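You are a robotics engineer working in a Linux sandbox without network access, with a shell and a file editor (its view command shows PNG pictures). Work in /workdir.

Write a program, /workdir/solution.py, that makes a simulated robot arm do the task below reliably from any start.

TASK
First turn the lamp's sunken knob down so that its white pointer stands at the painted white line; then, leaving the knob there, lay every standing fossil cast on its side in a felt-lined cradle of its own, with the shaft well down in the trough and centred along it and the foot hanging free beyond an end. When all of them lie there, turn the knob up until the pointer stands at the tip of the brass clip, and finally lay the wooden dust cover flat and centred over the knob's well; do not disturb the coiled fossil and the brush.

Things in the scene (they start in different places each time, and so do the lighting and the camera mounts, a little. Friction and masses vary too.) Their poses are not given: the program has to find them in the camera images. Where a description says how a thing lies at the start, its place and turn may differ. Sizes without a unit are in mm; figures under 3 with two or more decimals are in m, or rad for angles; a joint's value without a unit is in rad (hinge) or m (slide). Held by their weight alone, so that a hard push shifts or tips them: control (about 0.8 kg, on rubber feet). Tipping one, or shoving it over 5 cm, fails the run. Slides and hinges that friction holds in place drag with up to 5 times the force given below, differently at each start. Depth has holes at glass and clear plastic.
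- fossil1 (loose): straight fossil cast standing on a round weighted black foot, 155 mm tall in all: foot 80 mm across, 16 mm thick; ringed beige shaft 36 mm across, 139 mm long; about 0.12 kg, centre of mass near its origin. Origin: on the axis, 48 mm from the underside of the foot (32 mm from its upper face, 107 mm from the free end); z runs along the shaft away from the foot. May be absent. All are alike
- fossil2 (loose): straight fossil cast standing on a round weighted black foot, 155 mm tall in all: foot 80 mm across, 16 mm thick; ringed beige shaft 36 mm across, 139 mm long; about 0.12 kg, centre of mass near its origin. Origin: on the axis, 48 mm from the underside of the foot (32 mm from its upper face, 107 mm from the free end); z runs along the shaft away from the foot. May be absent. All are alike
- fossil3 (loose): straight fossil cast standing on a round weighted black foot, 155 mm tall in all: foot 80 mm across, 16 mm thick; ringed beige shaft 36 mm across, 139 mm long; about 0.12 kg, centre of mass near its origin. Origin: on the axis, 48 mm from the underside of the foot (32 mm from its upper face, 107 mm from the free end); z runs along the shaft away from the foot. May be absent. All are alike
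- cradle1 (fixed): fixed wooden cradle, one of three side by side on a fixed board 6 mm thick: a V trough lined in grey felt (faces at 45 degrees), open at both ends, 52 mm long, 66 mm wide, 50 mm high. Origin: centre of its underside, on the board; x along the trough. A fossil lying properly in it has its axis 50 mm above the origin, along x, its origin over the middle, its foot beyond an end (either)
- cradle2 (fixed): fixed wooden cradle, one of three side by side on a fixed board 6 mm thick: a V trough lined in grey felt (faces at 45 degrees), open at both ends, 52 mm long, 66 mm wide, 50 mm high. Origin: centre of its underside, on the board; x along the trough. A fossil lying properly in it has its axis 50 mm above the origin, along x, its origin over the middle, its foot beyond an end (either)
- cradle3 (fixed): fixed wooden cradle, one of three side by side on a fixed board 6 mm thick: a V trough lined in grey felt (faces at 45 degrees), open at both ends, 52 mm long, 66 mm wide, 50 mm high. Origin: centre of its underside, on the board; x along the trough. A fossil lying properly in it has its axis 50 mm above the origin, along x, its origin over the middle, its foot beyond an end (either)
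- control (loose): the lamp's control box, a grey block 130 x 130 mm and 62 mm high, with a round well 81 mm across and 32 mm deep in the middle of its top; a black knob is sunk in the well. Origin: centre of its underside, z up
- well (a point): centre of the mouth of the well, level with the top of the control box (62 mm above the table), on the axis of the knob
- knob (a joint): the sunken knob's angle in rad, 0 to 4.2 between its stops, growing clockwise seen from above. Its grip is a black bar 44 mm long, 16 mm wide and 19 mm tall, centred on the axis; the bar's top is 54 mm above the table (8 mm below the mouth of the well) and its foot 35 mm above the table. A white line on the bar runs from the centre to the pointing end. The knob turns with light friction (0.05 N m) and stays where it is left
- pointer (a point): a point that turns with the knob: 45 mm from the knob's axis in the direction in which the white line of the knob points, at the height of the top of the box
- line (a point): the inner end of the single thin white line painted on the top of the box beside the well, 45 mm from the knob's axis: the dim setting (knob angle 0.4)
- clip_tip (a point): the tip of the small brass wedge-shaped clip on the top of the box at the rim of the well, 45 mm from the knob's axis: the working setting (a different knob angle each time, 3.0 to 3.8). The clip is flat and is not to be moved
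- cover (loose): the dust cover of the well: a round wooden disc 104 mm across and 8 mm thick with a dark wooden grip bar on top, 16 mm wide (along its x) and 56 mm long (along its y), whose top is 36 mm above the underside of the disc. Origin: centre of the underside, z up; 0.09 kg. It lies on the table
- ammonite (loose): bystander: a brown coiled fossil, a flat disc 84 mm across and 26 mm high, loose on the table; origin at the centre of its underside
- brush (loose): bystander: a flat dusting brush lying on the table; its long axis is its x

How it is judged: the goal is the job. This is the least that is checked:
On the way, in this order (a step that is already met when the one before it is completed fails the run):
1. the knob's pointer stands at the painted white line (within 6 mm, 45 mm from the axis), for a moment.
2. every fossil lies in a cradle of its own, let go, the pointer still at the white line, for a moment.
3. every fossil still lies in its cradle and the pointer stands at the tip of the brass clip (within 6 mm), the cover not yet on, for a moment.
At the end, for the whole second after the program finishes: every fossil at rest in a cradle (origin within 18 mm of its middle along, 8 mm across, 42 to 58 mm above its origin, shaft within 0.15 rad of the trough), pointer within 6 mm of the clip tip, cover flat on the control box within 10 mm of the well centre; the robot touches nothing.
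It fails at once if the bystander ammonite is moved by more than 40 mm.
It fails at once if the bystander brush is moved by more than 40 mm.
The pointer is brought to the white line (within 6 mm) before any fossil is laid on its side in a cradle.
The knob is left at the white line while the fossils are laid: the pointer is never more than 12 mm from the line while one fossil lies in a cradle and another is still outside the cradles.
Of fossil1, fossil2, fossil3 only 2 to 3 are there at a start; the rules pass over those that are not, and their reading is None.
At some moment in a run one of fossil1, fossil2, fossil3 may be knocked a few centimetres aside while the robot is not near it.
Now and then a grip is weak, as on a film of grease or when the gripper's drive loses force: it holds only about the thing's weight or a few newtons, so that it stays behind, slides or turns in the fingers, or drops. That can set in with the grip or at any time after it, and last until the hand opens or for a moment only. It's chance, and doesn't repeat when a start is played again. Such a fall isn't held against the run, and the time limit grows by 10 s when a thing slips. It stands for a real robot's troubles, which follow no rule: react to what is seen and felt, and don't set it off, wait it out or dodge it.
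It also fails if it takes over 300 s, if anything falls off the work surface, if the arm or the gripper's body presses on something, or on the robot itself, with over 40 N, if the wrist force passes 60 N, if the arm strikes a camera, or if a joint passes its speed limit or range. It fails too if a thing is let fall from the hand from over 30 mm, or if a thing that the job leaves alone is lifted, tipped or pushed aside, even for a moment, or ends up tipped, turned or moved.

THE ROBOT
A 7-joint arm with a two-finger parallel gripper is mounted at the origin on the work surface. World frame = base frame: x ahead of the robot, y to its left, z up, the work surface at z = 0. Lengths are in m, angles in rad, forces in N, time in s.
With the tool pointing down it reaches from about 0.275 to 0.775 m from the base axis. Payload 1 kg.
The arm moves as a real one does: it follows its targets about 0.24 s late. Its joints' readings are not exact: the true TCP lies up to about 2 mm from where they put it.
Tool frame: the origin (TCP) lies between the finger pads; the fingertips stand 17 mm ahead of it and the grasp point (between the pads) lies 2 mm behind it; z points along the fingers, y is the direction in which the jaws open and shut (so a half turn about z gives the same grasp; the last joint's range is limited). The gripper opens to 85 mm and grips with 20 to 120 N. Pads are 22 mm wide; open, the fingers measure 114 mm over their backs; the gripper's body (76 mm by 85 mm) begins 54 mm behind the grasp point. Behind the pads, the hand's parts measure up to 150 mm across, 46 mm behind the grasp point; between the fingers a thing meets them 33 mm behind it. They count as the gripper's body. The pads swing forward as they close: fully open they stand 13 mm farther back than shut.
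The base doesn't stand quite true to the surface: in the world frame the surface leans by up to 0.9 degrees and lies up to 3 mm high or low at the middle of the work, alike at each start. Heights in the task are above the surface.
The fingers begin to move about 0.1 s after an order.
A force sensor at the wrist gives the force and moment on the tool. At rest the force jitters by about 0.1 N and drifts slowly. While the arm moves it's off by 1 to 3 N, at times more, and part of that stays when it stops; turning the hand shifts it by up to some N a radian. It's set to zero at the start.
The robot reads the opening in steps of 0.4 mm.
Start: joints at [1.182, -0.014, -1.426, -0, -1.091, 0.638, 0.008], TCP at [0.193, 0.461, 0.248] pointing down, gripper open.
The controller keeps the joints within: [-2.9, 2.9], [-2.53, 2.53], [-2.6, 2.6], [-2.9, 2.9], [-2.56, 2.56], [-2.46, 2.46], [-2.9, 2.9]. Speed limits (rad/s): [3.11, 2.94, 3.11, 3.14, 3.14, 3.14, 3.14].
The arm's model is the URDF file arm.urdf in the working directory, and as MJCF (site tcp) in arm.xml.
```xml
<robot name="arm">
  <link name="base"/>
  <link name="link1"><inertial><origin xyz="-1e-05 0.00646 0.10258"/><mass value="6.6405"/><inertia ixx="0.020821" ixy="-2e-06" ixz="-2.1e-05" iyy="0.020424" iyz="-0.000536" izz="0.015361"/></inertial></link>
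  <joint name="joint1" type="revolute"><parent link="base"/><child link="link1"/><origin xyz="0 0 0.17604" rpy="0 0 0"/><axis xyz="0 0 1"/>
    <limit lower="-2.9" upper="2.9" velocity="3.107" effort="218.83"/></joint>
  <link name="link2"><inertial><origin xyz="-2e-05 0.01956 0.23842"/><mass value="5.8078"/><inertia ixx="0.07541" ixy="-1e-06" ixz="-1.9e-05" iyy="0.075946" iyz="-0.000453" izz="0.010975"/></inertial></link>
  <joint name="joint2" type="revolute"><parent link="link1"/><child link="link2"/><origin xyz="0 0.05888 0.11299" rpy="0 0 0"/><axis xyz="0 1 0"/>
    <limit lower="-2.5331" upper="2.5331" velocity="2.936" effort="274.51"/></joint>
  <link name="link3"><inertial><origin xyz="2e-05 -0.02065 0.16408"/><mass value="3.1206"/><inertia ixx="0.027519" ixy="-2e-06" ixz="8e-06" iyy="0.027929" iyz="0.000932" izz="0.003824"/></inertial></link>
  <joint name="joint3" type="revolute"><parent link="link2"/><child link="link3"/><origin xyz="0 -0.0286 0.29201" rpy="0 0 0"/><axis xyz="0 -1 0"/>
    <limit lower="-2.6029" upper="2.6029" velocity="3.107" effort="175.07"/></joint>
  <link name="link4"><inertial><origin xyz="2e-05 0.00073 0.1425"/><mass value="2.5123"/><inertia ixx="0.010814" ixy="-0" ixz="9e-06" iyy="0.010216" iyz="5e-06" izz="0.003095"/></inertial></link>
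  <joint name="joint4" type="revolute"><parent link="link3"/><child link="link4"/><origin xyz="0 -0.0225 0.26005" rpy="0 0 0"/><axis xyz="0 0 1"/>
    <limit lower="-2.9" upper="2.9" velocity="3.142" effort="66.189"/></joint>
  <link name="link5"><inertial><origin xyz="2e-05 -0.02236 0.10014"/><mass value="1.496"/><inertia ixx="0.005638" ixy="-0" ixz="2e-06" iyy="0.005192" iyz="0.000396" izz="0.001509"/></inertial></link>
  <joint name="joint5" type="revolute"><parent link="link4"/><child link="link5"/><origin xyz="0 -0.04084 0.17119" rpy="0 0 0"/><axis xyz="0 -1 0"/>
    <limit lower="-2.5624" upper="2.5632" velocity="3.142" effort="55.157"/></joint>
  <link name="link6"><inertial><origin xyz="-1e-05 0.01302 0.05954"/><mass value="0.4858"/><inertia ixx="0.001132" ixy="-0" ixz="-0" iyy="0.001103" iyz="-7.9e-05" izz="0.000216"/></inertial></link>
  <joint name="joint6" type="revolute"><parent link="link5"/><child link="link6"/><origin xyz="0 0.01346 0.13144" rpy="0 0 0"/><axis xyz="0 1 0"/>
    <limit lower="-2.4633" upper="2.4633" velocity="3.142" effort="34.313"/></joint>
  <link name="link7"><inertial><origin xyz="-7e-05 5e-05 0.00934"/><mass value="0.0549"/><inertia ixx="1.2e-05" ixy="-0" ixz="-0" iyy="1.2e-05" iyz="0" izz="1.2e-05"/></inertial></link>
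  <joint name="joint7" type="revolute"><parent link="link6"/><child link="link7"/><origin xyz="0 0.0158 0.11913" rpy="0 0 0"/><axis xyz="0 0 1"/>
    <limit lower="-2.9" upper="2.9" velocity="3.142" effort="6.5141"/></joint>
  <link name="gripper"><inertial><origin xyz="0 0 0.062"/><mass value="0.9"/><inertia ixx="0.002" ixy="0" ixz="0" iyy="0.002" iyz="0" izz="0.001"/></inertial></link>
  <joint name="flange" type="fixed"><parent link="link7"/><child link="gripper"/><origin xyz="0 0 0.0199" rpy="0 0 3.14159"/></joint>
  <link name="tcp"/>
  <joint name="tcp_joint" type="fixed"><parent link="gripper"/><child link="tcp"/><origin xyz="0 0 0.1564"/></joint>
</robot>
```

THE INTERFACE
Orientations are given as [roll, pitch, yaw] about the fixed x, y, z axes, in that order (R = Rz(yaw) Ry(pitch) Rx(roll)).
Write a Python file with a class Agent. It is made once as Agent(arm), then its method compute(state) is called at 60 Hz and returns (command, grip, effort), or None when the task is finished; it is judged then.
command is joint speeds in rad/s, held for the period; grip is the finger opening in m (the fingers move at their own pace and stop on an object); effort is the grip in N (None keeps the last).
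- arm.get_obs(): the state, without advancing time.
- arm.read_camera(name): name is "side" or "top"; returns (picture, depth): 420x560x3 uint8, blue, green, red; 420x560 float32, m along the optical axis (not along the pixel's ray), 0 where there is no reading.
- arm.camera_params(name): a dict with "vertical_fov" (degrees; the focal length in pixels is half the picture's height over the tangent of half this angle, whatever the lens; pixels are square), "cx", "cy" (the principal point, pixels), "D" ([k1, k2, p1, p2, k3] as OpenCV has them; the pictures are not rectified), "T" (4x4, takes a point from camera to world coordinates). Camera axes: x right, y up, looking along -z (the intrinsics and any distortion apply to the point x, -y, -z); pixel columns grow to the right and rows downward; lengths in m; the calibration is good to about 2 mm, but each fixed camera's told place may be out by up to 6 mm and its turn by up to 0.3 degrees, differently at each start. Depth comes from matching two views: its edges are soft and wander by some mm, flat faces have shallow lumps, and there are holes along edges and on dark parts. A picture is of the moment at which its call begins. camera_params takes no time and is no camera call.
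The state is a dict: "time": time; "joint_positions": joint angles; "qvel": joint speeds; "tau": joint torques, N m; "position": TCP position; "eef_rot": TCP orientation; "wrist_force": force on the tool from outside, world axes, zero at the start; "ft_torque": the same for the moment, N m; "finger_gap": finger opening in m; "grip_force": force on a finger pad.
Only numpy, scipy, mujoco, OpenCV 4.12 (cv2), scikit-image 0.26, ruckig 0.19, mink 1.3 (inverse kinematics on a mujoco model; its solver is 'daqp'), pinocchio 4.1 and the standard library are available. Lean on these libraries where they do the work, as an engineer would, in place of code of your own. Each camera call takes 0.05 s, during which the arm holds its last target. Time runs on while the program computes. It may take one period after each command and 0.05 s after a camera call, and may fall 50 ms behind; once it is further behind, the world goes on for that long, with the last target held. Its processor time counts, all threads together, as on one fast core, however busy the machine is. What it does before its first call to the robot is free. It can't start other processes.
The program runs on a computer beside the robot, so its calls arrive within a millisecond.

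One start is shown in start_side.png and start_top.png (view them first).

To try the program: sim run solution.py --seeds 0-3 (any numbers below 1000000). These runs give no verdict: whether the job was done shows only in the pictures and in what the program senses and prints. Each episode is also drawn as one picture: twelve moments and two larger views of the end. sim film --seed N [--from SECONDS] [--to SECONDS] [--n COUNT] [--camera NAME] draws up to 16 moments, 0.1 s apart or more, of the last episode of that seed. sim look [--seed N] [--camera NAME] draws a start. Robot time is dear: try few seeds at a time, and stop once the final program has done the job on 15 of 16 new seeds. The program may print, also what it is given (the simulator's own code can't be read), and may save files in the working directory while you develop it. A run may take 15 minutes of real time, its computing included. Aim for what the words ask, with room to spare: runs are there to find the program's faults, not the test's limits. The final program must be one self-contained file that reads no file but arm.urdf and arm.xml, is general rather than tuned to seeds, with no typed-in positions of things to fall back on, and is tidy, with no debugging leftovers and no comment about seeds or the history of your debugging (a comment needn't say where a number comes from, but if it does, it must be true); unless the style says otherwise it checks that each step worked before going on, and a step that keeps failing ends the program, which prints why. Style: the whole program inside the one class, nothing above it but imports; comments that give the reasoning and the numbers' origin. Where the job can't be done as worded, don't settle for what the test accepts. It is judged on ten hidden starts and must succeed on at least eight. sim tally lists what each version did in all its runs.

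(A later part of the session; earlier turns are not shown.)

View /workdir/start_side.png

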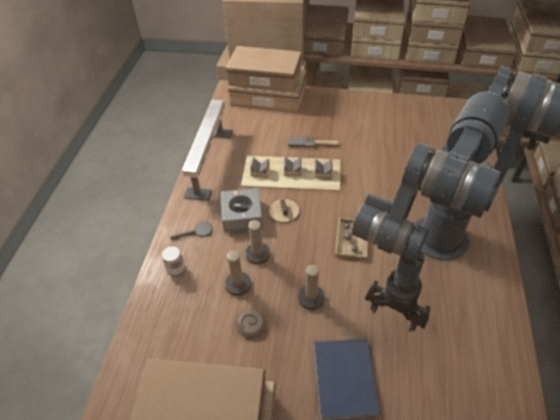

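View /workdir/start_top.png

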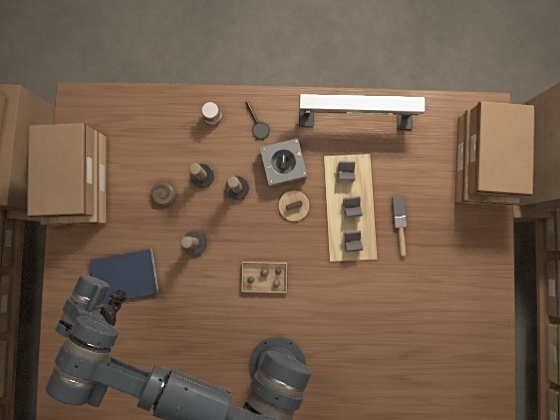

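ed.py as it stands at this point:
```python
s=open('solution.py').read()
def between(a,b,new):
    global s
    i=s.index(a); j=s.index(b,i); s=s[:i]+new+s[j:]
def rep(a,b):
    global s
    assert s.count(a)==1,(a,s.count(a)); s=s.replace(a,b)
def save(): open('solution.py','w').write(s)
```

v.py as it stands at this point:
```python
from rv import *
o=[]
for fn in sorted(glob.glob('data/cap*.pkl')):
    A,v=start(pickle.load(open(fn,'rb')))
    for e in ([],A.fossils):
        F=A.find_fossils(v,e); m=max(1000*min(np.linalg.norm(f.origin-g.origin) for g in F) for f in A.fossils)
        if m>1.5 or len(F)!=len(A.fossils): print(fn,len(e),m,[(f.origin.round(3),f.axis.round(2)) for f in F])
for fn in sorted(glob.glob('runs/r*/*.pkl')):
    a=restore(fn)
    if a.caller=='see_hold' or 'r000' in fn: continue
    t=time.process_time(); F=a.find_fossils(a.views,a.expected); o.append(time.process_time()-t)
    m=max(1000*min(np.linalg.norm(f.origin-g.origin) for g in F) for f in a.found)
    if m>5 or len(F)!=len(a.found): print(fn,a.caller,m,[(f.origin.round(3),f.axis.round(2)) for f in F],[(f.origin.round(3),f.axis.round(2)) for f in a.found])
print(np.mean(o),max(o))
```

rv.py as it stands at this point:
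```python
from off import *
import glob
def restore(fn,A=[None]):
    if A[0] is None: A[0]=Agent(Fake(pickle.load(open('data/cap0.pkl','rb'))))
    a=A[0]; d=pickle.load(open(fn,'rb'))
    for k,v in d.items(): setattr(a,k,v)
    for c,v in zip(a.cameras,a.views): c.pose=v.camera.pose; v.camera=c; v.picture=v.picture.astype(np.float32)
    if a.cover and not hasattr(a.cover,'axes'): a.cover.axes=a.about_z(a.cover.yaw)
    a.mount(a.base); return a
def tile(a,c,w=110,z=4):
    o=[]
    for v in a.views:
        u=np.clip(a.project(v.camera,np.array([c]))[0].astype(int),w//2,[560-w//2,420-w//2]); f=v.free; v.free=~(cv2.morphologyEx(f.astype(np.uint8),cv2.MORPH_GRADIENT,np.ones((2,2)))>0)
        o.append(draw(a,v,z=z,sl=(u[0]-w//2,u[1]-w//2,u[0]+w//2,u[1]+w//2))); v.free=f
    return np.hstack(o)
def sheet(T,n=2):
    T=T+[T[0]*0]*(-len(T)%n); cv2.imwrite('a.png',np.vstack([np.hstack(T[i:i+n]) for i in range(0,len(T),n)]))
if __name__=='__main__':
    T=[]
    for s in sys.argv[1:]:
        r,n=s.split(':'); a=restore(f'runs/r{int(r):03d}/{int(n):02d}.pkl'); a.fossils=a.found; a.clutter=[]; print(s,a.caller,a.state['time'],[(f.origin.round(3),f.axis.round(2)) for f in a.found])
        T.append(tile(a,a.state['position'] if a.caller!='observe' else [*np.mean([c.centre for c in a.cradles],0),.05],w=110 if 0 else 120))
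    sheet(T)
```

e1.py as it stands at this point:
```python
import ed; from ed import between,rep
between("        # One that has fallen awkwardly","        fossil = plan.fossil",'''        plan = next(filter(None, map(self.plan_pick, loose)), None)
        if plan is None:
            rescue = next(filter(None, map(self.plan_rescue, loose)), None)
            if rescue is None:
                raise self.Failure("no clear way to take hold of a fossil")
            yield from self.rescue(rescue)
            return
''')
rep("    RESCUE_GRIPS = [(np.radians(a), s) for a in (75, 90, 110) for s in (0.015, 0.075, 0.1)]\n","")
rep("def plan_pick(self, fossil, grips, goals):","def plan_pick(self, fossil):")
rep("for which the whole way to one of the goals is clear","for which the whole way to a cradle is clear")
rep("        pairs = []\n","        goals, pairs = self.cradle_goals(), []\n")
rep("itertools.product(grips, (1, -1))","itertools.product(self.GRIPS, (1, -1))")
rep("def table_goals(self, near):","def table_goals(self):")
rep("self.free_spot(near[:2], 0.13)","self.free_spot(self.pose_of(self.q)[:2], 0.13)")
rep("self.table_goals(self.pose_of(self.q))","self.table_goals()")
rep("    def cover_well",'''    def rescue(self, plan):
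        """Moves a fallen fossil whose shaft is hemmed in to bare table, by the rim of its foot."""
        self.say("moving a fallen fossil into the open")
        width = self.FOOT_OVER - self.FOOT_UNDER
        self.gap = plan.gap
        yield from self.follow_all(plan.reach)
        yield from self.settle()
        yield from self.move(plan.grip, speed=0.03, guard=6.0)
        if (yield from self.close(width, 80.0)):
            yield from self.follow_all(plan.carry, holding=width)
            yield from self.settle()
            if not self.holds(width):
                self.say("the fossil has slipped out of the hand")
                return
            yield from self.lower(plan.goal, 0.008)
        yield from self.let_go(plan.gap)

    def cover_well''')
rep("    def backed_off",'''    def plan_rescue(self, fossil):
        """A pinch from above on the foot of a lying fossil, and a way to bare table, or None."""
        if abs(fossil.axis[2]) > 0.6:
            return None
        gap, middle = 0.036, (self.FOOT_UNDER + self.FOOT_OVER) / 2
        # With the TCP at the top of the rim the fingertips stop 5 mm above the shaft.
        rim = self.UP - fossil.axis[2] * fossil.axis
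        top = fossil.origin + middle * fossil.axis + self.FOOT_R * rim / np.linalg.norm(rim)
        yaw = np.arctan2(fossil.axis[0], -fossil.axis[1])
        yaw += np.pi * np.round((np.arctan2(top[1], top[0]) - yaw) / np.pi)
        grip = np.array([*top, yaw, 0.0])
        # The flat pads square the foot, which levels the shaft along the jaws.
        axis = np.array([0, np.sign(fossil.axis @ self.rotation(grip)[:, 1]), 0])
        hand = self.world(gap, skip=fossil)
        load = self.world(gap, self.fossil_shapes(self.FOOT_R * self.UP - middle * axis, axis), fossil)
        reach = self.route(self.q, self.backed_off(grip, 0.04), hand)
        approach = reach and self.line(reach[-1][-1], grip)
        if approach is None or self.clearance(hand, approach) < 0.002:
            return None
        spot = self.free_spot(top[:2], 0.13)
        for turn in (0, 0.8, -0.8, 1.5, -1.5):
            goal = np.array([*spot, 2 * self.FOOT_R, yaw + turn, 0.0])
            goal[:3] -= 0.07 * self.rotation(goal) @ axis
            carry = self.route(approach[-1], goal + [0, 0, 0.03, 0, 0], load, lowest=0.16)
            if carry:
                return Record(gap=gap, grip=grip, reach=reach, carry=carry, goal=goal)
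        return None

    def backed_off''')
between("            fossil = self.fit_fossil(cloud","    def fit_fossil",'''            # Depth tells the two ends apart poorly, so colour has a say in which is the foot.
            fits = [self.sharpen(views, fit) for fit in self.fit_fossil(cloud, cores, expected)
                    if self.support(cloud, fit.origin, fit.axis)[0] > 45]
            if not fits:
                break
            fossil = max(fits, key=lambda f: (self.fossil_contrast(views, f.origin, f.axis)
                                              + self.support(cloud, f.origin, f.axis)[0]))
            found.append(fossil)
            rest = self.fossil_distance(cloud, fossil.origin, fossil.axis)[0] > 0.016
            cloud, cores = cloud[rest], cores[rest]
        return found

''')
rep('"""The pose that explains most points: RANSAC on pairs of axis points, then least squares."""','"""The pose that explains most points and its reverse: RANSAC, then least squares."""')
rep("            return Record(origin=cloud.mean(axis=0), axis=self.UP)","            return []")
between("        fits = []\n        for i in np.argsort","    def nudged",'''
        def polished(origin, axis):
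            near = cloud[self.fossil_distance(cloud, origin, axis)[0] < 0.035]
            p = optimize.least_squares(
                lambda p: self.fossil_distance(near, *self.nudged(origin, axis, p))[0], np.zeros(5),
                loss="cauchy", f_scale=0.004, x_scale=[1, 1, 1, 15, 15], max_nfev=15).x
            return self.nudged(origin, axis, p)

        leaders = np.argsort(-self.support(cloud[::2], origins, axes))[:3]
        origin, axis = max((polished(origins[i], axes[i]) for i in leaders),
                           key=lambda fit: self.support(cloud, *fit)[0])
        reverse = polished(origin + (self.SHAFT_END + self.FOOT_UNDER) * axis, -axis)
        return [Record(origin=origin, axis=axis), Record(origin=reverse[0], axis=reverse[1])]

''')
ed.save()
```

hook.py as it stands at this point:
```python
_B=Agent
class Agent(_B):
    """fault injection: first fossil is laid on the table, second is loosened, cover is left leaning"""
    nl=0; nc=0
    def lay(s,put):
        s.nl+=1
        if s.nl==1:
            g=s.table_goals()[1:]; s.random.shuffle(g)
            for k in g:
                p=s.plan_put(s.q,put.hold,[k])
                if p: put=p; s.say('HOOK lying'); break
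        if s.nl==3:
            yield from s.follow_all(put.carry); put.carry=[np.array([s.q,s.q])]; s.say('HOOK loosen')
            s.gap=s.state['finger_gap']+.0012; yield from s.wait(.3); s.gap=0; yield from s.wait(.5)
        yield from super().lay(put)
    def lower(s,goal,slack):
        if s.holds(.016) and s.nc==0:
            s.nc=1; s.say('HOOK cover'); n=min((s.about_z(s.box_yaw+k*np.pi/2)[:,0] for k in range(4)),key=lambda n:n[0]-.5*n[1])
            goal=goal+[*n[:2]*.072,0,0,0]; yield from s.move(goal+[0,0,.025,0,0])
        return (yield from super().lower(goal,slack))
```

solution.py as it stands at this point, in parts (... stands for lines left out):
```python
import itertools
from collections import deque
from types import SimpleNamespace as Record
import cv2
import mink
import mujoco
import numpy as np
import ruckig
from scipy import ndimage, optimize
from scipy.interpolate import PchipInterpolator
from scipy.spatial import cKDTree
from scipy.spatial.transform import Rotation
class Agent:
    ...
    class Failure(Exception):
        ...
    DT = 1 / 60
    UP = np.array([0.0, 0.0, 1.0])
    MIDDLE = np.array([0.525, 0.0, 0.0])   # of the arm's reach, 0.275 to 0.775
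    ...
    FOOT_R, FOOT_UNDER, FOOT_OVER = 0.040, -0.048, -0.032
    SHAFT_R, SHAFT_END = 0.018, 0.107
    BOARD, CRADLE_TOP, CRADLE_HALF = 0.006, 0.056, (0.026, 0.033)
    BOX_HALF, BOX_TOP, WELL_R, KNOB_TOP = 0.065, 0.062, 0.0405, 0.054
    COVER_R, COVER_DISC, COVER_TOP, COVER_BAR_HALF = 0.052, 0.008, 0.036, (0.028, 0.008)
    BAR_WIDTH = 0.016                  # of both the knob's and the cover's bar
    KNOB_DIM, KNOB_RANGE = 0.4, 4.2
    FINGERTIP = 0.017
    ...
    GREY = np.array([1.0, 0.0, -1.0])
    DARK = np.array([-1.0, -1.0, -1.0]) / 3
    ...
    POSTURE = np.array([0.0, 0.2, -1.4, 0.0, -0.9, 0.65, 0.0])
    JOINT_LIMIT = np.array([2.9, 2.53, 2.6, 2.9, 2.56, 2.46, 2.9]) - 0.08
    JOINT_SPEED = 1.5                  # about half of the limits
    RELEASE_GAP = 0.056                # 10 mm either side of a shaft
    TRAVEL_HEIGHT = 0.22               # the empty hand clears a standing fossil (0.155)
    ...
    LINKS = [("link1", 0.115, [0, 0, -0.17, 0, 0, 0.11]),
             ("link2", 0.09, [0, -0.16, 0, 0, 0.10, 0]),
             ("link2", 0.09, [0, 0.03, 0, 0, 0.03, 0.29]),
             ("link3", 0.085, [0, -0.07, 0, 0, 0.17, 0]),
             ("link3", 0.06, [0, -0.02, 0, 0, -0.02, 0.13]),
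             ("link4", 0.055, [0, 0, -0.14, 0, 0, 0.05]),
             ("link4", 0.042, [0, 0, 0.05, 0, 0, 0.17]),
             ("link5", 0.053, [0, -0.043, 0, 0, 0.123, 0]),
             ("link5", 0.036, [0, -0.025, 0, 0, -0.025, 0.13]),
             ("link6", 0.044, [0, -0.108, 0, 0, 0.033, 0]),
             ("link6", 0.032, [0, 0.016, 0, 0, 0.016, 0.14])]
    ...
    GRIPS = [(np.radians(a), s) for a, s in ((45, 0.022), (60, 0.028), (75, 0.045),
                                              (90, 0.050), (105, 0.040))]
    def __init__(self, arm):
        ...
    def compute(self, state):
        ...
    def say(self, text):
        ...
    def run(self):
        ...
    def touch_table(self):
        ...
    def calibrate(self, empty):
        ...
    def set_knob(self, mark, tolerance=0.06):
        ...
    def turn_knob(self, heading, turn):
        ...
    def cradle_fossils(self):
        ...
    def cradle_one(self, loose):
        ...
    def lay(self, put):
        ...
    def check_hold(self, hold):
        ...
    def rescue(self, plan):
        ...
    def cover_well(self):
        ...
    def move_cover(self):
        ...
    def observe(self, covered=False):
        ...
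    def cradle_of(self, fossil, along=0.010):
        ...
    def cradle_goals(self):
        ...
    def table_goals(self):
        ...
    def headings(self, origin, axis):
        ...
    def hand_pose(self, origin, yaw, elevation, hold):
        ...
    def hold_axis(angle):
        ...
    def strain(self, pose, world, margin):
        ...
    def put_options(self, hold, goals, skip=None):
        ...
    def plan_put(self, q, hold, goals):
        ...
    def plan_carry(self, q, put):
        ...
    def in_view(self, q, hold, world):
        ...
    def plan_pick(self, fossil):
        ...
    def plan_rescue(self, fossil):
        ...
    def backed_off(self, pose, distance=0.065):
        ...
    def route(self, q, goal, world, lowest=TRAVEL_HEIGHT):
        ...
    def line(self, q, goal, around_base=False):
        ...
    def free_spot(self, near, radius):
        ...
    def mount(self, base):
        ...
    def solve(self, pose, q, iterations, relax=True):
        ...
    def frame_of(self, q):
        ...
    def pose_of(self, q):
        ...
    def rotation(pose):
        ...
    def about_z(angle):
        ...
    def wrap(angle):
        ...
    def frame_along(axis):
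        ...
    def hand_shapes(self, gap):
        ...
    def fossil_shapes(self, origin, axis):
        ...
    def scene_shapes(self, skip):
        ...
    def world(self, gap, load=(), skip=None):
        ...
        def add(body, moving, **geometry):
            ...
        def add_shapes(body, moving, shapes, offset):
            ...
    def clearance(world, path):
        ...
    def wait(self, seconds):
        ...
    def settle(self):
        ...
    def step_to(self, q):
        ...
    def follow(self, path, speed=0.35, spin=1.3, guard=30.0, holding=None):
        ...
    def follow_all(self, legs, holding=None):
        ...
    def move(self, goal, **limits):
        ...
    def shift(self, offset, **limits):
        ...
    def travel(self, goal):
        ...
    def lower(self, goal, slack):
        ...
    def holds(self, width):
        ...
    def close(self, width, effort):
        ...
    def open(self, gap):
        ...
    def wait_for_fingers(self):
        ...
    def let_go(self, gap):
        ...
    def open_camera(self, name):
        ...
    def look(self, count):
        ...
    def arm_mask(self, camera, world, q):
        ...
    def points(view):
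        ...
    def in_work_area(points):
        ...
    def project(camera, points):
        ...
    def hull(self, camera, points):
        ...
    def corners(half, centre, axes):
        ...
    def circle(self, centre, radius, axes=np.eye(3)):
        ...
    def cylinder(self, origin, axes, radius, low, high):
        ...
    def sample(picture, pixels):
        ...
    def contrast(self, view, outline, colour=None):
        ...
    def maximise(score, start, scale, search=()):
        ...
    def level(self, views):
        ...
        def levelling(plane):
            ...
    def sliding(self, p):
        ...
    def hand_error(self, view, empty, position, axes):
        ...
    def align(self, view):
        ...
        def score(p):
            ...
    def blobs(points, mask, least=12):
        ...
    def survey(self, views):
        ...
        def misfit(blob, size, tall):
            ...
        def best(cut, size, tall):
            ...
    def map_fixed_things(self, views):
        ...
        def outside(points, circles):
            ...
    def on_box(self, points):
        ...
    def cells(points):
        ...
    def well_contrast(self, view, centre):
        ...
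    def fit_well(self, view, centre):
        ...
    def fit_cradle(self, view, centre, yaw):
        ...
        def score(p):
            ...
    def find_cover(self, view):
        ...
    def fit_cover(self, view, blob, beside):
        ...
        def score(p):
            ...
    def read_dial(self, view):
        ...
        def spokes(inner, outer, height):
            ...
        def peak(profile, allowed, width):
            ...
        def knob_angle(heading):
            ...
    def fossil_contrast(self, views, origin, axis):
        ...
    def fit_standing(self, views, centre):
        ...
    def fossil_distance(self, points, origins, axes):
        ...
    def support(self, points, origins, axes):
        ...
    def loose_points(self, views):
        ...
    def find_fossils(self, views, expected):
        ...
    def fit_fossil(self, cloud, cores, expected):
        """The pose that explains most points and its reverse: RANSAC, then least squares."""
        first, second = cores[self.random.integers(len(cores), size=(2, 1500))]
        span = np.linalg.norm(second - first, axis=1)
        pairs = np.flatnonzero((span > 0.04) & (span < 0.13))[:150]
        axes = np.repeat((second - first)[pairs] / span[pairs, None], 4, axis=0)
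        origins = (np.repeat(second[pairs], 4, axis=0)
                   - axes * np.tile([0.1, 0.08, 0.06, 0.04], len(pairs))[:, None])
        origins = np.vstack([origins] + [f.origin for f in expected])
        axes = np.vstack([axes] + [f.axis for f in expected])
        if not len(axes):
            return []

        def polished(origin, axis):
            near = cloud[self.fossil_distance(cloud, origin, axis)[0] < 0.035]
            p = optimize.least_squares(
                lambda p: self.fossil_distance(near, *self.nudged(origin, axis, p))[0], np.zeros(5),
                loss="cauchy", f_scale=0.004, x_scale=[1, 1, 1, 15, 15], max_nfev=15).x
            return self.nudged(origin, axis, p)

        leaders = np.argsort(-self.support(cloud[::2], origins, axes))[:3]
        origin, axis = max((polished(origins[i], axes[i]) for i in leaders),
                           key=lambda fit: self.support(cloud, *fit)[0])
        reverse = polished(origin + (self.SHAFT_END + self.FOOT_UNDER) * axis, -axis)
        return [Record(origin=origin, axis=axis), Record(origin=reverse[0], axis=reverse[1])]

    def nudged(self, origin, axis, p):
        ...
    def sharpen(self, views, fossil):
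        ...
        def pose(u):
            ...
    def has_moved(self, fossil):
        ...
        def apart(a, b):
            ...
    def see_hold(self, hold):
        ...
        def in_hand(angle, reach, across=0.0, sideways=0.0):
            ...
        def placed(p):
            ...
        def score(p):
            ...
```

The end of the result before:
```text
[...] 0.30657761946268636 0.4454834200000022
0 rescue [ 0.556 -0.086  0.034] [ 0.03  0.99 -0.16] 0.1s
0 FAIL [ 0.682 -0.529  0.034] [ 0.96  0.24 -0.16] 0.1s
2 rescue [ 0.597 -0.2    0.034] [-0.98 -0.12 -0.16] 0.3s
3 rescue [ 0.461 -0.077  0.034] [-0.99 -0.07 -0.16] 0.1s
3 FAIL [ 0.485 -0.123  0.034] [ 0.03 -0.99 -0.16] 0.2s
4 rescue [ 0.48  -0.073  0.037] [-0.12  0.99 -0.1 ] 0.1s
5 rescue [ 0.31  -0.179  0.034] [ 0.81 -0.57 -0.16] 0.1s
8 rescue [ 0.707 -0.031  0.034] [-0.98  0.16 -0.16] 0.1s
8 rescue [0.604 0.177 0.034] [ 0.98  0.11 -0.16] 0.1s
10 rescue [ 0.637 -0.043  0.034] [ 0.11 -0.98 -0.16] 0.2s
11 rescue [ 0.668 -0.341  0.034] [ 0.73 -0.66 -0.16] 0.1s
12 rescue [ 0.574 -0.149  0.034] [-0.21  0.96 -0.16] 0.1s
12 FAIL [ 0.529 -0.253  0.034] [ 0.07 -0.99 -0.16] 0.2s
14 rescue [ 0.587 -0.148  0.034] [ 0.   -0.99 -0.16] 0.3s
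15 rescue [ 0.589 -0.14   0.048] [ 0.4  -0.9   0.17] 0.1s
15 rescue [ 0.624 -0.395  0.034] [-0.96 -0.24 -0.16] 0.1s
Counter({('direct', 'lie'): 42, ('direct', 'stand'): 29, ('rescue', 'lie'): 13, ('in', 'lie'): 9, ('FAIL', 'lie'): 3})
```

```bash
cd /workdir; cat > e1.py <<'E'
import ed; from ed import between,rep
between("        origins = np.vstack([origins] + [f.origin","\n        def polished",'''        # Besides those lines through two points: standing under a point, or as last seen.
        standing = first[:100] * [1, 1, 0] - self.FOOT_UNDER * self.UP
        origins = np.vstack([origins, standing] + [f.origin for f in expected])
        axes = np.vstack([axes, np.tile(self.UP, (len(standing), 1))] + [f.axis for f in expected])
''')
rep("        return [Record(origin=origin, axis=axis), Record(origin=reverse[0], axis=reverse[1])]","        # A fossil does not come to rest balanced on its free end.\n        return [Record(origin=o, axis=a) for o, a in ((origin, axis), reverse) if a[2] > -0.9]")
ed.save()
E
python3 e1.py; export OMP_NUM_THREADS=1 OPENBLAS_NUM_THREADS=1; python3 v.py | cut -c1-330
cat > hook.py <<'E'
_B=Agent
class Agent(_B):
    """fault injection: first fossil is laid on the table beside the box, and must be rescued by its foot"""
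    nl=0; nr=0
    def lay(s,put):
        s.nl+=1
        if s.nl==1:
            G=[]
            for k in range(4):
              for sg in (1,-1):
               for d in (.125,.14):
                M=s.about_z(s.box_yaw+k*np.pi/2); ax=sg*M[:,1]*.988-.156*s.UP
                G.append((np.r_[s.well.centre,.035]+d*M[:,0]-.03*sg*M[:,1],ax,.02))
            p=s.plan_put(s.q,put.hold,G) or s.plan_put(s.q,put.hold,s.table_goals()[1:])
            if p: put=p; s.say('HOOK lying')
        yield from super().lay(put)
    def plan_pick(s,f):
        if s.nl and not s.nr: return None
        return super().plan_pick(f)
    def rescue(s,p):
        s.nr=1; yield from super().rescue(p)
E
python3 mkdev.py hook.py;  time sim run dev.py --seeds 8-9 | grep -v "shot"
```

```text
runs/r005/08.pkl observe 5.899429893743959 [(array([ 0.342, -0.255,  0.056]), array([-0.17, -0.99,  0.  ])), (array([ 0.569, -0.29 ,  0.056]), array([0.15, 0.99, 0.  ]))] [(array([ 0.347, -0.256,  0.053]), array([-0.15, -0.99,  0.  ])), (array([ 0.568, -0.289,  0.055]), array([ 0.19,  0.98, -0.06]))]
runs/r005/09.pkl observe 14.06218631355756 [(array([ 0.342, -0.255,  0.056]), array([-0.17, -0.99,  0.  ])), (array([ 0.569, -0.29 ,  0.056]), array([0.15, 0.99, 0.  ]))] [(array([ 0.346, -0.267,  0.049]), array([-0.16, -0.99,  0.01])), (array([ 0.568, -0.289,  0.055]), array([ 0.18,  0.98, -0.05]))]
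runs/r007/08.pkl observe 5.981628873853142 [(array([ 0.642, -0.174,  0.056]), array([-0.16,  0.99,  0.  ])), (array([ 0.419, -0.216,  0.056]), array([ 0.24, -0.97,  0.  ]))] [(array([ 0.643, -0.175,  0.051]), array([-0.15,  0.99, -0.07])), (array([ 0.419, -0.219,  0.051]), array([ 0.2 , -0.98,  0.04]))]
runs/r007/09.pkl observe 6.576255113726128 [(array([ 0.642, -0.174,  0.056]), array([-0.16,  0.99,  0.  ])), (array([ 0.419, -0.216,  0.056]), array([ 0.24, -0.97,  0.  ]))] [(array([ 0.643, -0.175,  0.053]), array([-0.15,  0.99, -0.07])), (array([ 0.42 , -0.22 ,  0.051]), array([ 0.22, -0.97,  0.07]))]
0.23714911620895512 0.3783554800000104
seed 8: ran (256.72 s, 11.88 s of it while the program computed)
  peaks (forces smoothed over 0.04 s; joint_speed as a share of its limit): {'wrist_N': 20.86, 'joint_speed': 0.46}
  printed:
    /workdir/runs/r012
    [  8.4 s]    contact at [0.4185 0.042  0.0129 0.0999 0.0013], 7.8 mm before end
    [  8.4 s] table felt -4.1 mm from where it was seen
    [ 24.0 s] top camera was 5.8 mm out, misfit 0.2 mm
    [ 24.0 s] 3 fossils, well at [ 0.633 -0.009]
    [ 24.0 s] pointer is 87.3 mm from the line
    [ 41.4 s]    obs1 well [633.1  -5.2] [0.428 0.363 0.048] z1.00 [0.642 0.319 0.048] z1.00 [0.45  0.14  0.048] z1.00
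    [ 41.4 s] pointer is 4.2 mm from the line
    [ 57.6 s]    obs2 well [632.9  -5.4] [0.428 0.363 0.048] z1.00 [0.642 0.319 0.048] z1.00 [0.451 0.14  0.048] z1.00
    [ 57.6 s] pointer is 3.5 mm from the line
    [ 57.6 s] taking the fossil at [0.451 0.14  0.048], axis [0. 0. 1.]
    [ 66.6 s] HOOK lying
    [ 70.5 s] hold: turned 0.009 slid 0.0031 [ 0.0007 -0.0004] 184
    [ 78.2 s]    contact at [ 0.6349  0.1379  0.0242 -0.2329  0.4185], 18.8 mm before end
    [ 83.8 s]    obs5 well [633.   -5.3] [0.698 0.122 0.034] z-0.16 [0.428 0.363 0.048] z1.00 [0.642 0.319 0.048] z1.00
    [ 83.8 s] moving a fallen fossil into the open
    [ 99.0 s]    contact at [ 5.8730e-01  2.3930e-01  8.0700e-02  1.3082e+00 -3.0000e-04], 8.7 mm before end
    [104.2 s]    obs6 well [632.9  -5.4] [0.556 0.25  0.033] z-0.15 [0.428 0.362 0.048] z1.00 [0.642 0.319 0.048] z1.00
    [104.2 s] taking the fossil at [0.556 0.25  0.033], axis [-0.95  0.26 -0.15]
    [108.8 s] it has moved since it was seen
    [112.4 s]    obs8 well [632.9  -5.4] [0.556 0.25  0.033] z-0.15 [0.428 0.363 0.048] z1.00 [0.642 0.319 0.048] z1.00
    [112.4 s] taking the fossil at [0.556 0.25  0.033], axis [-0.95  0.26 -0.15]
    [116.7 s] it has moved since it was seen
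    [120.4 s]    obs10 well [632.9  -5.4] [0.556 0.25  0.034] z-0.16 [0.428 0.363 0.048] z1.00 [0.642 0.319 0.048] z1.00
    [120.4 s] taking the fossil at [0.556 0.25  0.034], axis [-0.95  0.26 -0.16]
    [124.6 s] it has moved since it was seen
    [128.2 s]    obs12 well [632.9  -5.4] [0.555 0.25  0.034] z-0.16 [0.428 0.363 0.048] z1.00 [0.642 0.319 0.048] z1.00
    [128.2 s] taking the fossil at [0.555 0.25  0.034], axis [-0.95  0.26 -0.16]
    [132.7 s] it has moved since it was seen
    [136.3 s]    obs14 well [633.   -5.3] [0.556 0.25  0.033] z-0.14 [0.428 0.363 0.048] z1.00 [0.642 0.319 0.048] z1.00
    [136.3 s] taking the fossil at [0.556 0.25  0.033], axis [-0.95  0.26 -0.14]
    [148.9 s] hold: turned -0.065 slid -0.0070 [-0.0011  0.0026] 135
    [148.9 s] the fossil has slipped in the fingers
    [150.3 s] hold: turned 0.051 slid 0.0030 [-0.0007  0.0027] 146
    [157.1 s]    contact at [ 0.5887 -0.249   0.0517 -1.648   0.0656], 3.0 mm before end
    [163.5 s]    obs18 well [633.   -5.3] [0.428 0.362 0.048] z1.00 [-5.4 -0.   0. ]/0.00 [0.642 0.319 0.048] z1.00
    [163.5 s] taking the fossil at [0.642 0.319 0.048], axis [0. 0. 1.]
    [176.3 s] hold: turned 0.072 slid -0.0011 [ 0.0015 -0.0032] 145
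    [182.1 s]    contact at [ 0.4865 -0.2042  0.0574  1.3768 -0.786 ], 7.4 mm before end
    [188.1 s]    obs21 well [633.   -5.3] [0.428 0.363 0.048] z1.00 [-0.2  0.   0. ]/0.00 [-5.2  0.   0. ]/0.00
    [188.1 s] taking the fossil at [0.428 0.363 0.048], axis [0. 0. 1.]
    [201.9 s] hold: turned -0.063 slid -0.0039 [0.0012 0.0031] 84
    [207.8 s]    contact at [ 0.3628 -0.2082  0.0582 -1.6069  0.2622], 8.2 mm before end
    [214.0 s]    obs24 well [633.   -5.3] [-0.1 -0.   0. ]/0.00 [-5.2 -0.   0. ]/0.00 [ 0.6 -0.   0. ]/0.00
    [214.0 s] pointer is 3.3 mm from the line
    [214.0 s] pointer is 143.7 mm from the clip
    [234.4 s]    obs25 well [632.8  -7.3] [ 0.2 -0.   0. ]/0.00 [-5.1 -0.   0. ]/0.00 [ 0.6 -0.   0. ]/0.00
    [234.4 s] pointer is 2.4 mm from the clip
    [234.4 s] cover is 171.6 mm from its place
    [248.9 s]    contact at [ 6.3290e-01 -7.6000e-03  9.1200e-02  1.1121e+00 -1.0000e-03], 4.2 mm before end
    [254.7 s]    obs26 well [632.8  -7.3] [-0.6  0.   0. ]/0.00 [0.6 0.  0. ]/0.00 [-5.4 -0.   0. ]/0.00
    [254.7 s] cover is 2.1 mm from its place
    [254.7 s] done
seed 9: ran (210.17 s, 7.64 s of it while the program computed)
  peaks (forces smoothed over 0.04 s; joint_speed as a share of its limit): {'wrist_N': 27.26, 'joint_speed': 0.46}
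  printed:
    /workdir/runs/r013
    [  8.7 s]    contact at [ 0.5196 -0.0312  0.0129 -0.06    0.0013], 7.6 mm before end
    [  8.7 s] table felt -4.1 mm from where it was seen
    [ 24.4 s] top camera was 5.7 mm out, misfit 1.8 mm
    [ 24.4 s] 3 fossils, well at [0.654 0.082]
    [ 24.4 s] pointer is 72.5 mm from the line
    [ 41.8 s]    obs1 well [656.2  84.5] [0.643 0.303 0.048] z1.00 [0.423 0.288 0.048] z1.00 [0.533 0.328 0.048] z1.00
    [ 41.8 s] pointer is 1.6 mm from the line
    [ 41.8 s] taking the fossil at [0.423 0.288 0.048], axis [0. 0. 1.]
    [ 50.6 s] HOOK lying
    [ 54.7 s] hold: turned -0.042 slid 0.0037 [ 0.0015 -0.0006] 149
    [ 62.4 s]    contact at [ 0.6633 -0.0584  0.0249  0.269   0.4185], 19.5 mm before end
    [ 68.4 s]    obs4 well [656.3  84.5] [ 0.729 -0.041  0.032] z-0.14 [0.478 0.374 0.048] z1.00 [0.643 0.303 0.048] z1.00
    [ 68.4 s] moving a fallen fossil into the open
    [ 84.5 s]    contact at [ 5.2360e-01 -4.7600e-02  7.8500e-02 -1.3348e+00 -5.0000e-04], 6.5 mm before end
    [ 90.5 s]    obs5 well [656.3  84.5] [ 0.492 -0.052  0.031] z-0.15 [0.478 0.374 0.048] z1.00 [0.643 0.303 0.048] z1.00
    [ 90.5 s] taking the fossil at [ 0.492 -0.052  0.031], axis [-0.96 -0.22 -0.15]
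    [103.0 s] hold: turned -0.099 slid -0.0061 [0.0008 0.0014] 113
    [109.2 s]    contact at [ 6.3620e-01 -2.0230e-01  5.6600e-02 -1.5567e+00 -5.0000e-04], 6.6 mm before end
    [115.6 s]    obs8 well [656.3  84.6] [0.478 0.374 0.048] z1.00 [0.643 0.303 0.048] z1.00 [-4.9 -0.   0. ]/0.00
    [115.6 s] taking the fossil at [0.643 0.303 0.048], axis [0. 0. 1.]
    [129.6 s] hold: turned -0.062 slid -0.0001 [0.0001 0.0013] 83
    [136.2 s]    contact at [ 0.5135 -0.1942  0.0529 -1.4072  0.2622], 2.9 mm before end
    [142.3 s]    obs11 well [656.2  84.5] [0.478 0.374 0.048] z1.00 [-4.9 -0.   0. ]/0.00 [2.7 0.  0. ]/0.00
    [142.3 s] taking the fossil at [0.478 0.374 0.048], axis [0. 0. 1.]
    [156.4 s] hold: turned 0.031 slid 0.0020 [ 0.0005 -0.001 ] 199
    [162.3 s]    contact at [ 0.4094 -0.3304  0.0566 -1.4706 -0.2627], 6.7 mm before end
    [168.9 s]    obs14 well [656.2  84.5] [-5.  0.  0.]/0.00 [2.7 0.  0. ]/0.00 [-5.5 -0.   0. ]/0.00
    [168.9 s] pointer is 1.6 mm from the line
    [168.9 s] pointer is 123.4 mm from the clip
    [187.9 s]    obs15 well [656.4  85.5] [-5.2 -0.   0. ]/0.00 [ 2.6 -0.   0. ]/0.00 [-5.4  0.   0. ]/0.00
    [187.9 s] pointer is 0.5 mm from the clip
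    [187.9 s] cover is 167.4 mm from its place
    [202.6 s]    contact at [ 0.6566  0.0848  0.091  -0.8719  0.0011], 4.1 mm before end
    [208.2 s]    obs16 well [656.4  85.5] [-5.1 -0.   0. ]/0.00 [ 2.8 -0.   0. ]/0.00 [-5.5  0.   0. ]/0.00
    [208.2 s] cover is 3.6 mm from its place
    [208.2 s] done
seed 8 drawn, picture: /workdir/pics/film_81_8.png
seed 9 drawn, picture: /workdir/pics/film_81_9.png
2 run

real	4m47.890s
user	0m0.033s
sys	0m0.004s
```

```bash
cd /workdir; cat > v.py <<'E'
from rv import *
T=[]
for r,n in ((12,1),(12,2),(12,25),(8,1),(8,2),(8,18),(9,1),(7,1),(7,8),(6,1),(10,1),(13,1)):
    a=restore(f'runs/r{r:03d}/{n:02d}.pkl'); v=a.views[0]; d=a.read_dial(v); g=np.arange(-.066,.066,.0003); X,Y=np.meshgrid(a.well.centre[0]-g,a.well.centre[1]-g,indexing='ij')
    Z=np.where(np.hypot(X-a.well.centre[0],Y-a.well.centre[1])<.032,.054,.062)
    im=cv2.remap(v.picture,a.project(v.camera,np.dstack([X,Y,Z])).astype(np.float32),None,cv2.INTER_NEAREST); im=np.clip(im*1.3,0,255).astype(np.uint8)
    for h,c,r0,r1 in ((d.heading,(0,0,255),-110,110),(d.heading+d.pointer-.4,(0,255,0),110,215),(d.heading+d.pointer-d.clip,(255,0,0),110,215)):
        u=-np.array([np.sin(h),np.cos(h)]); cv2.line(im,tuple((220+u*r0).astype(int).tolist()),tuple((220+u*r1).astype(int).tolist()),c,1,cv2.LINE_AA)
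    cv2.circle(im,(220,220),135,(0,255,255),1); cv2.putText(im,f'{r}:{n} {d.pointer-.4:.3f} {d.pointer-d.clip:.3f}',(5,20),0,.6,(0,0,0),2); T.append(im)
sheet(T,4)
L=np.load('runs/r012/log.npy')
for r in L[(L[:,0]>31)&(L[:,0]<38)][::15]: print('%.2f'%r[0],(r[1:4]*1000).round(1),r[4:7].round(1),r[7:10].round(2),round(r[10]*1000,1),round(r[11],1),r[12],(r[-7]-r[-1]).round(3))
E
python3 v.py
```

View /workdir/a.png

```text
31.02 [633.9  -8.2  57.5] [-0.5  5.6  0. ] [ 0.   -0.   -0.04] 28.6 0.0 0.0 -0.514
31.27 [634.1  -8.1  57.7] [-3.6  5.7 13. ] [-0.06  0.6  -0.11] 14.7 52.5 0.0 -0.514
31.52 [634.1  -8.2  57.7] [-3.4  5.8 13. ] [-0.07  0.6  -0.16] 14.7 52.6 0.0 -0.512
31.77 [634.1  -8.2  57.7] [-4.4  3.7 13.6] [-0.47  0.78 -0.17] 14.7 52.6 0.0 -0.458
32.02 [634.   -8.3  57.6] [-6.6 -1.  14.3] [-1.32  1.2  -0.16] 14.7 52.8 0.0 -0.3
32.27 [633.9  -8.6  57.6] [-8.3 -4.3 15.6] [-1.65  1.5  -0.16] 14.7 52.9 0.0 -0.088
32.52 [634.   -8.9  57.6] [-7.6 -4.9 13.8] [-1.8   1.22 -0.15] 14.7 52.9 0.0 0.135
32.77 [634.1  -8.8  57.7] [-2.  -8.  12.8] [-1.89  0.35 -0.16] 14.7 52.5 0.0 0.36
33.02 [634.3  -8.9  57.7] [-1.6 -6.5 11.1] [-1.75  0.19 -0.14] 14.7 52.3 0.0 0.584
33.27 [634.4  -8.9  57.7] [-0.1 -6.4  8.4] [-1.57 -0.04 -0.15] 14.7 52.1 0.0 0.81
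33.52 [634.7  -8.8  57.7] [ 1.1 -6.4  8. ] [-1.47 -0.16 -0.15] 14.7 51.9 0.0 1.035
33.77 [634.9  -8.8  57.7] [ 1.7 -6.4  6.8] [-1.3  -0.25 -0.12] 14.7 51.8 0.0 1.248
34.02 [635.1  -8.8  57.7] [ 3.4 -5.8  6.1] [-1.16 -0.42 -0.11] 14.7 51.6 0.0 1.38
34.27 [635.1  -8.8  57.7] [ 3.4 -5.9  5.6] [-1.2  -0.4  -0.11] 14.7 51.6 0.0 1.417
34.52 [635.1  -8.8  57.7] [ 3.6 -5.7  5.5] [-1.23 -0.45 -0.12] 14.7 51.6 0.0 1.424
34.77 [634.9  -8.7  57.5] [-0.2  0.8 -1. ] [0.04 0.09 0.01] 18.1 0.0 0.022 1.425
35.02 [634.9  -8.7  57.6] [ 1.  -0.3 -0. ] [-0.01  0.01  0.02] 22.0 0.0 0.022 1.425
35.27 [634.7  -8.7  57.6] [ 1.  -0.2  0.2] [-0.    0.01  0.02] 22.0 0.0 0.022 1.425
35.52 [634.3  -8.7  57.5] [ 1.  -0.3  0.2] [-0.02  0.01  0.01] 22.0 0.0 0.0 1.425
35.77 [634.1  -8.7  57.6] [ 2.1 -0.2 11.5] [ 0.02 -0.15 -0.07] 14.7 52.7 0.0 1.425
36.02 [633.8  -8.7  57.4] [ 0.1 -0.  -1.1] [-0.    0.09  0.01] 18.1 0.0 0.03 1.425
36.27 [633.8  -8.7  57.5] [ 0.9 -0.  -0.1] [-0.01  0.    0.  ] 30.1 0.0 0.03 1.425
36.52 [633.7  -8.7  57.5] [ 0.9 -0.2 -0.3] [-0.02 -0.01  0.02] 30.1 0.0 0.03 1.425
36.77 [631.6  -8.7  57.6] [ 0.9 -0.5 -0.3] [-0.   -0.01  0.02] 30.1 0.0 0.03 1.425
37.02 [633.7  -8.7  71.3] [ 0.8 -0.8  0.3] [ 0.   -0.01  0.02] 30.1 0.0 0.03 1.425
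37.27 [634.3  -8.7  86.3] [ 0.8 -0.7 -0.1] [ 0.01 -0.    0.02] 30.1 0.0 0.03 1.425
37.52 [634.3  -8.7  95.4] [ 0.8 -0.5 -0.1] [0.   0.01 0.02] 30.1 0.0 0.03 1.425
37.77 [633.8  -8.4  98.1] [ 0.6 -0.  -0.7] [-0.01 -0.02  0.01] 30.1 0.0 0.03 1.426
```

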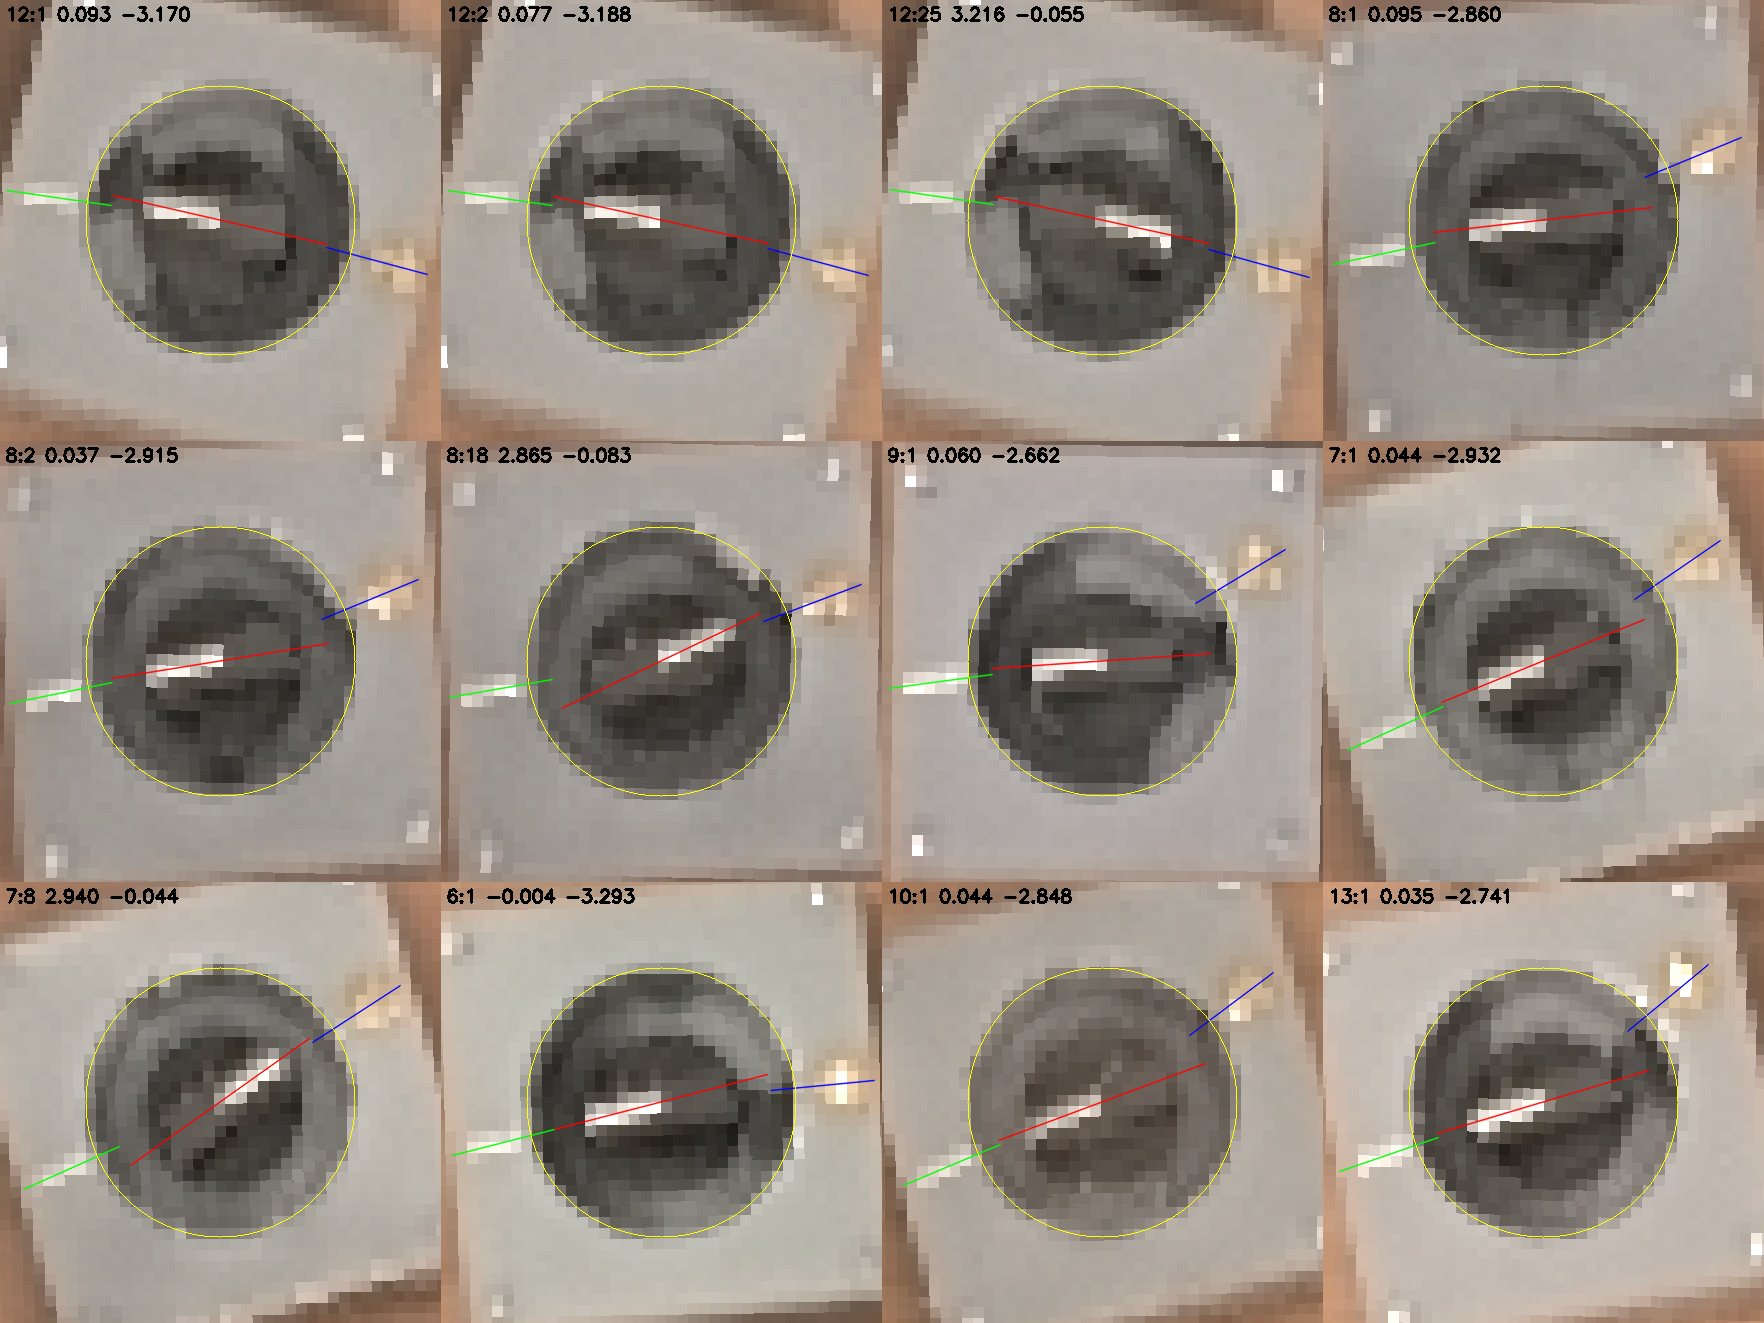

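```bash
cd /workdir; cat > v.py <<'E'
from rv import *
R=[]
for r in (5,6,7,8,9,10,11,12,13):
    L=np.load(f'runs/r{r:03d}/log.npy'); last=None
    for fn in sorted(glob.glob(f'runs/r{r:03d}/*.pkl')):
        a=restore(fn)
        if a.caller!='observe': continue
        m=(L[:,0]<a.state['time'])&(abs(L[:,10]-.0145)<.002)&(L[:,11]>20)&(L[:,3]<.062)&(L[:,3]>.05); k=np.flatnonzero(m)[-1]
        if k==last: continue
        last=k; yaw=a.pose_of(L[k,-7:])[3]; v=a.views[0]; d=a.read_dial(v); h=yaw+np.pi*np.round((d.heading-yaw)/np.pi)
        u=np.array([np.cos(h),np.sin(h),0]); n=np.array([-u[1],u[0],0]); rr=np.arange(.003,.0191,.001); ss=np.arange(-.006,.0061,.0005)
        P=np.r_[a.well.centre,.054]+rr[:,None,None]*u+ss[None,:,None]*n; I=a.sample(v.picture,a.project(v.camera,P)).mean(2)
        W=np.maximum(I-I.min(1,keepdims=True)-.25*np.ptp(I,axis=1,keepdims=True),0); c=W@ss/W.sum(1); sl,of=np.polyfit(rr,c,1)
        # radius and centre free
        f=lambda p:a.contrast(v,a.project(v.camera,a.circle(np.array([p[0],p[1],.062]),p[2])),a.DARK)
        p,_=a.maximise(f,[*a.well.centre,.0405],[.001]*3)
        print(fn[5:],'h %.2f read-h %+.3f slope %+.3f off %+.2f mm  xoff %+.2f'%(a.wrap(h),d.heading-h,sl,of*1000,c.mean()*1000*np.sign(n[0])),(1000*(p-[*a.well.centre,0])).round(1))
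E
python3 v.py
```

```text
r005/01.pkl h 1.81 read-h +0.002 slope +0.018 off -0.28 mm  xoff +0.09 [ 0.   0.1 40.9]
r005/08.pkl h -1.37 read-h +0.013 slope +0.035 off -0.35 mm  xoff +0.04 [ 0.   0.1 41. ]
r005/09.pkl h 0.34 read-h +1.512 slope +0.254 off -3.04 mm  xoff +0.25 [-3.6 -0.  38.8]
r006/01.pkl h 1.82 read-h +0.002 slope +0.013 off -0.21 mm  xoff +0.07 [-0.  -0.1 40.9]
r006/17.pkl h -1.47 read-h -0.032 slope -0.006 off -0.11 mm  xoff -0.17 [ 0.   0.1 41. ]
r006/18.pkl h -2.19 read-h -1.417 slope -0.357 off +0.63 mm  xoff -3.30 [ 0.2 -3.1 41.8]
r007/01.pkl h 2.01 read-h -0.050 slope -0.019 off -0.41 mm  xoff +0.62 [ 0.2 -0.3 41.1]
r007/08.pkl h -0.97 read-h +0.022 slope +0.021 off +0.09 mm  xoff +0.32 [-0.   0.  40.6]
r007/09.pkl h 2.26 read-h +1.560 slope +0.004 off +4.33 mm  xoff -4.37 [ 8.3  3.9 29.6]
r008/01.pkl h 1.78 read-h -0.097 slope -0.046 off -0.68 mm  xoff +1.18 [ 0.1 -0.2 40.7]
r008/02.pkl h 1.78 read-h -0.045 slope +0.011 off -0.89 mm  xoff +0.77 [ 0.   0.  40.5]
r008/18.pkl h -1.18 read-h +0.059 slope +0.019 off +0.61 mm  xoff +0.82 [-0.1  0.2 40.8]
r008/19.pkl h -1.20 read-h +0.031 slope -0.019 off +0.75 mm  xoff +0.54 [ 0.1 -0.2 41.2]
r008/20.pkl h 1.11 read-h +1.219 slope +0.216 off +1.09 mm  xoff -3.47 [ 1.3 -2.7 43.3]
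r009/01.pkl h 1.68 read-h -0.044 slope +0.015 off -0.79 mm  xoff +0.63 [ 0.  -0.1 40.3]
r009/08.pkl h -1.02 read-h +0.005 slope -0.009 off +0.21 mm  xoff +0.12 [ 0.   0.1 40.2]
Traceback (most recent call last):
  File "/workdir/v.py", line 10, in <module>
    last=k; yaw=a.pose_of(L[k,-7:])[3]; v=a.views[0]; d=a.read_dial(v); h=yaw+np.pi*np.round((d.heading-yaw)/np.pi)
                                                        ~~~~~~~~~~~^^^
  File "/workdir/solution.py", line 1257, in read_dial
    line = peak(blue, np.abs(self.wrap(headings - brass - 3.0)) < 0.6, 0.15)
  File "/workdir/solution.py", line 1249, in peak
    raise self.Failure("cannot make out the marks on the control box")
solution.Agent.Failure: cannot make out the marks on the control box
```

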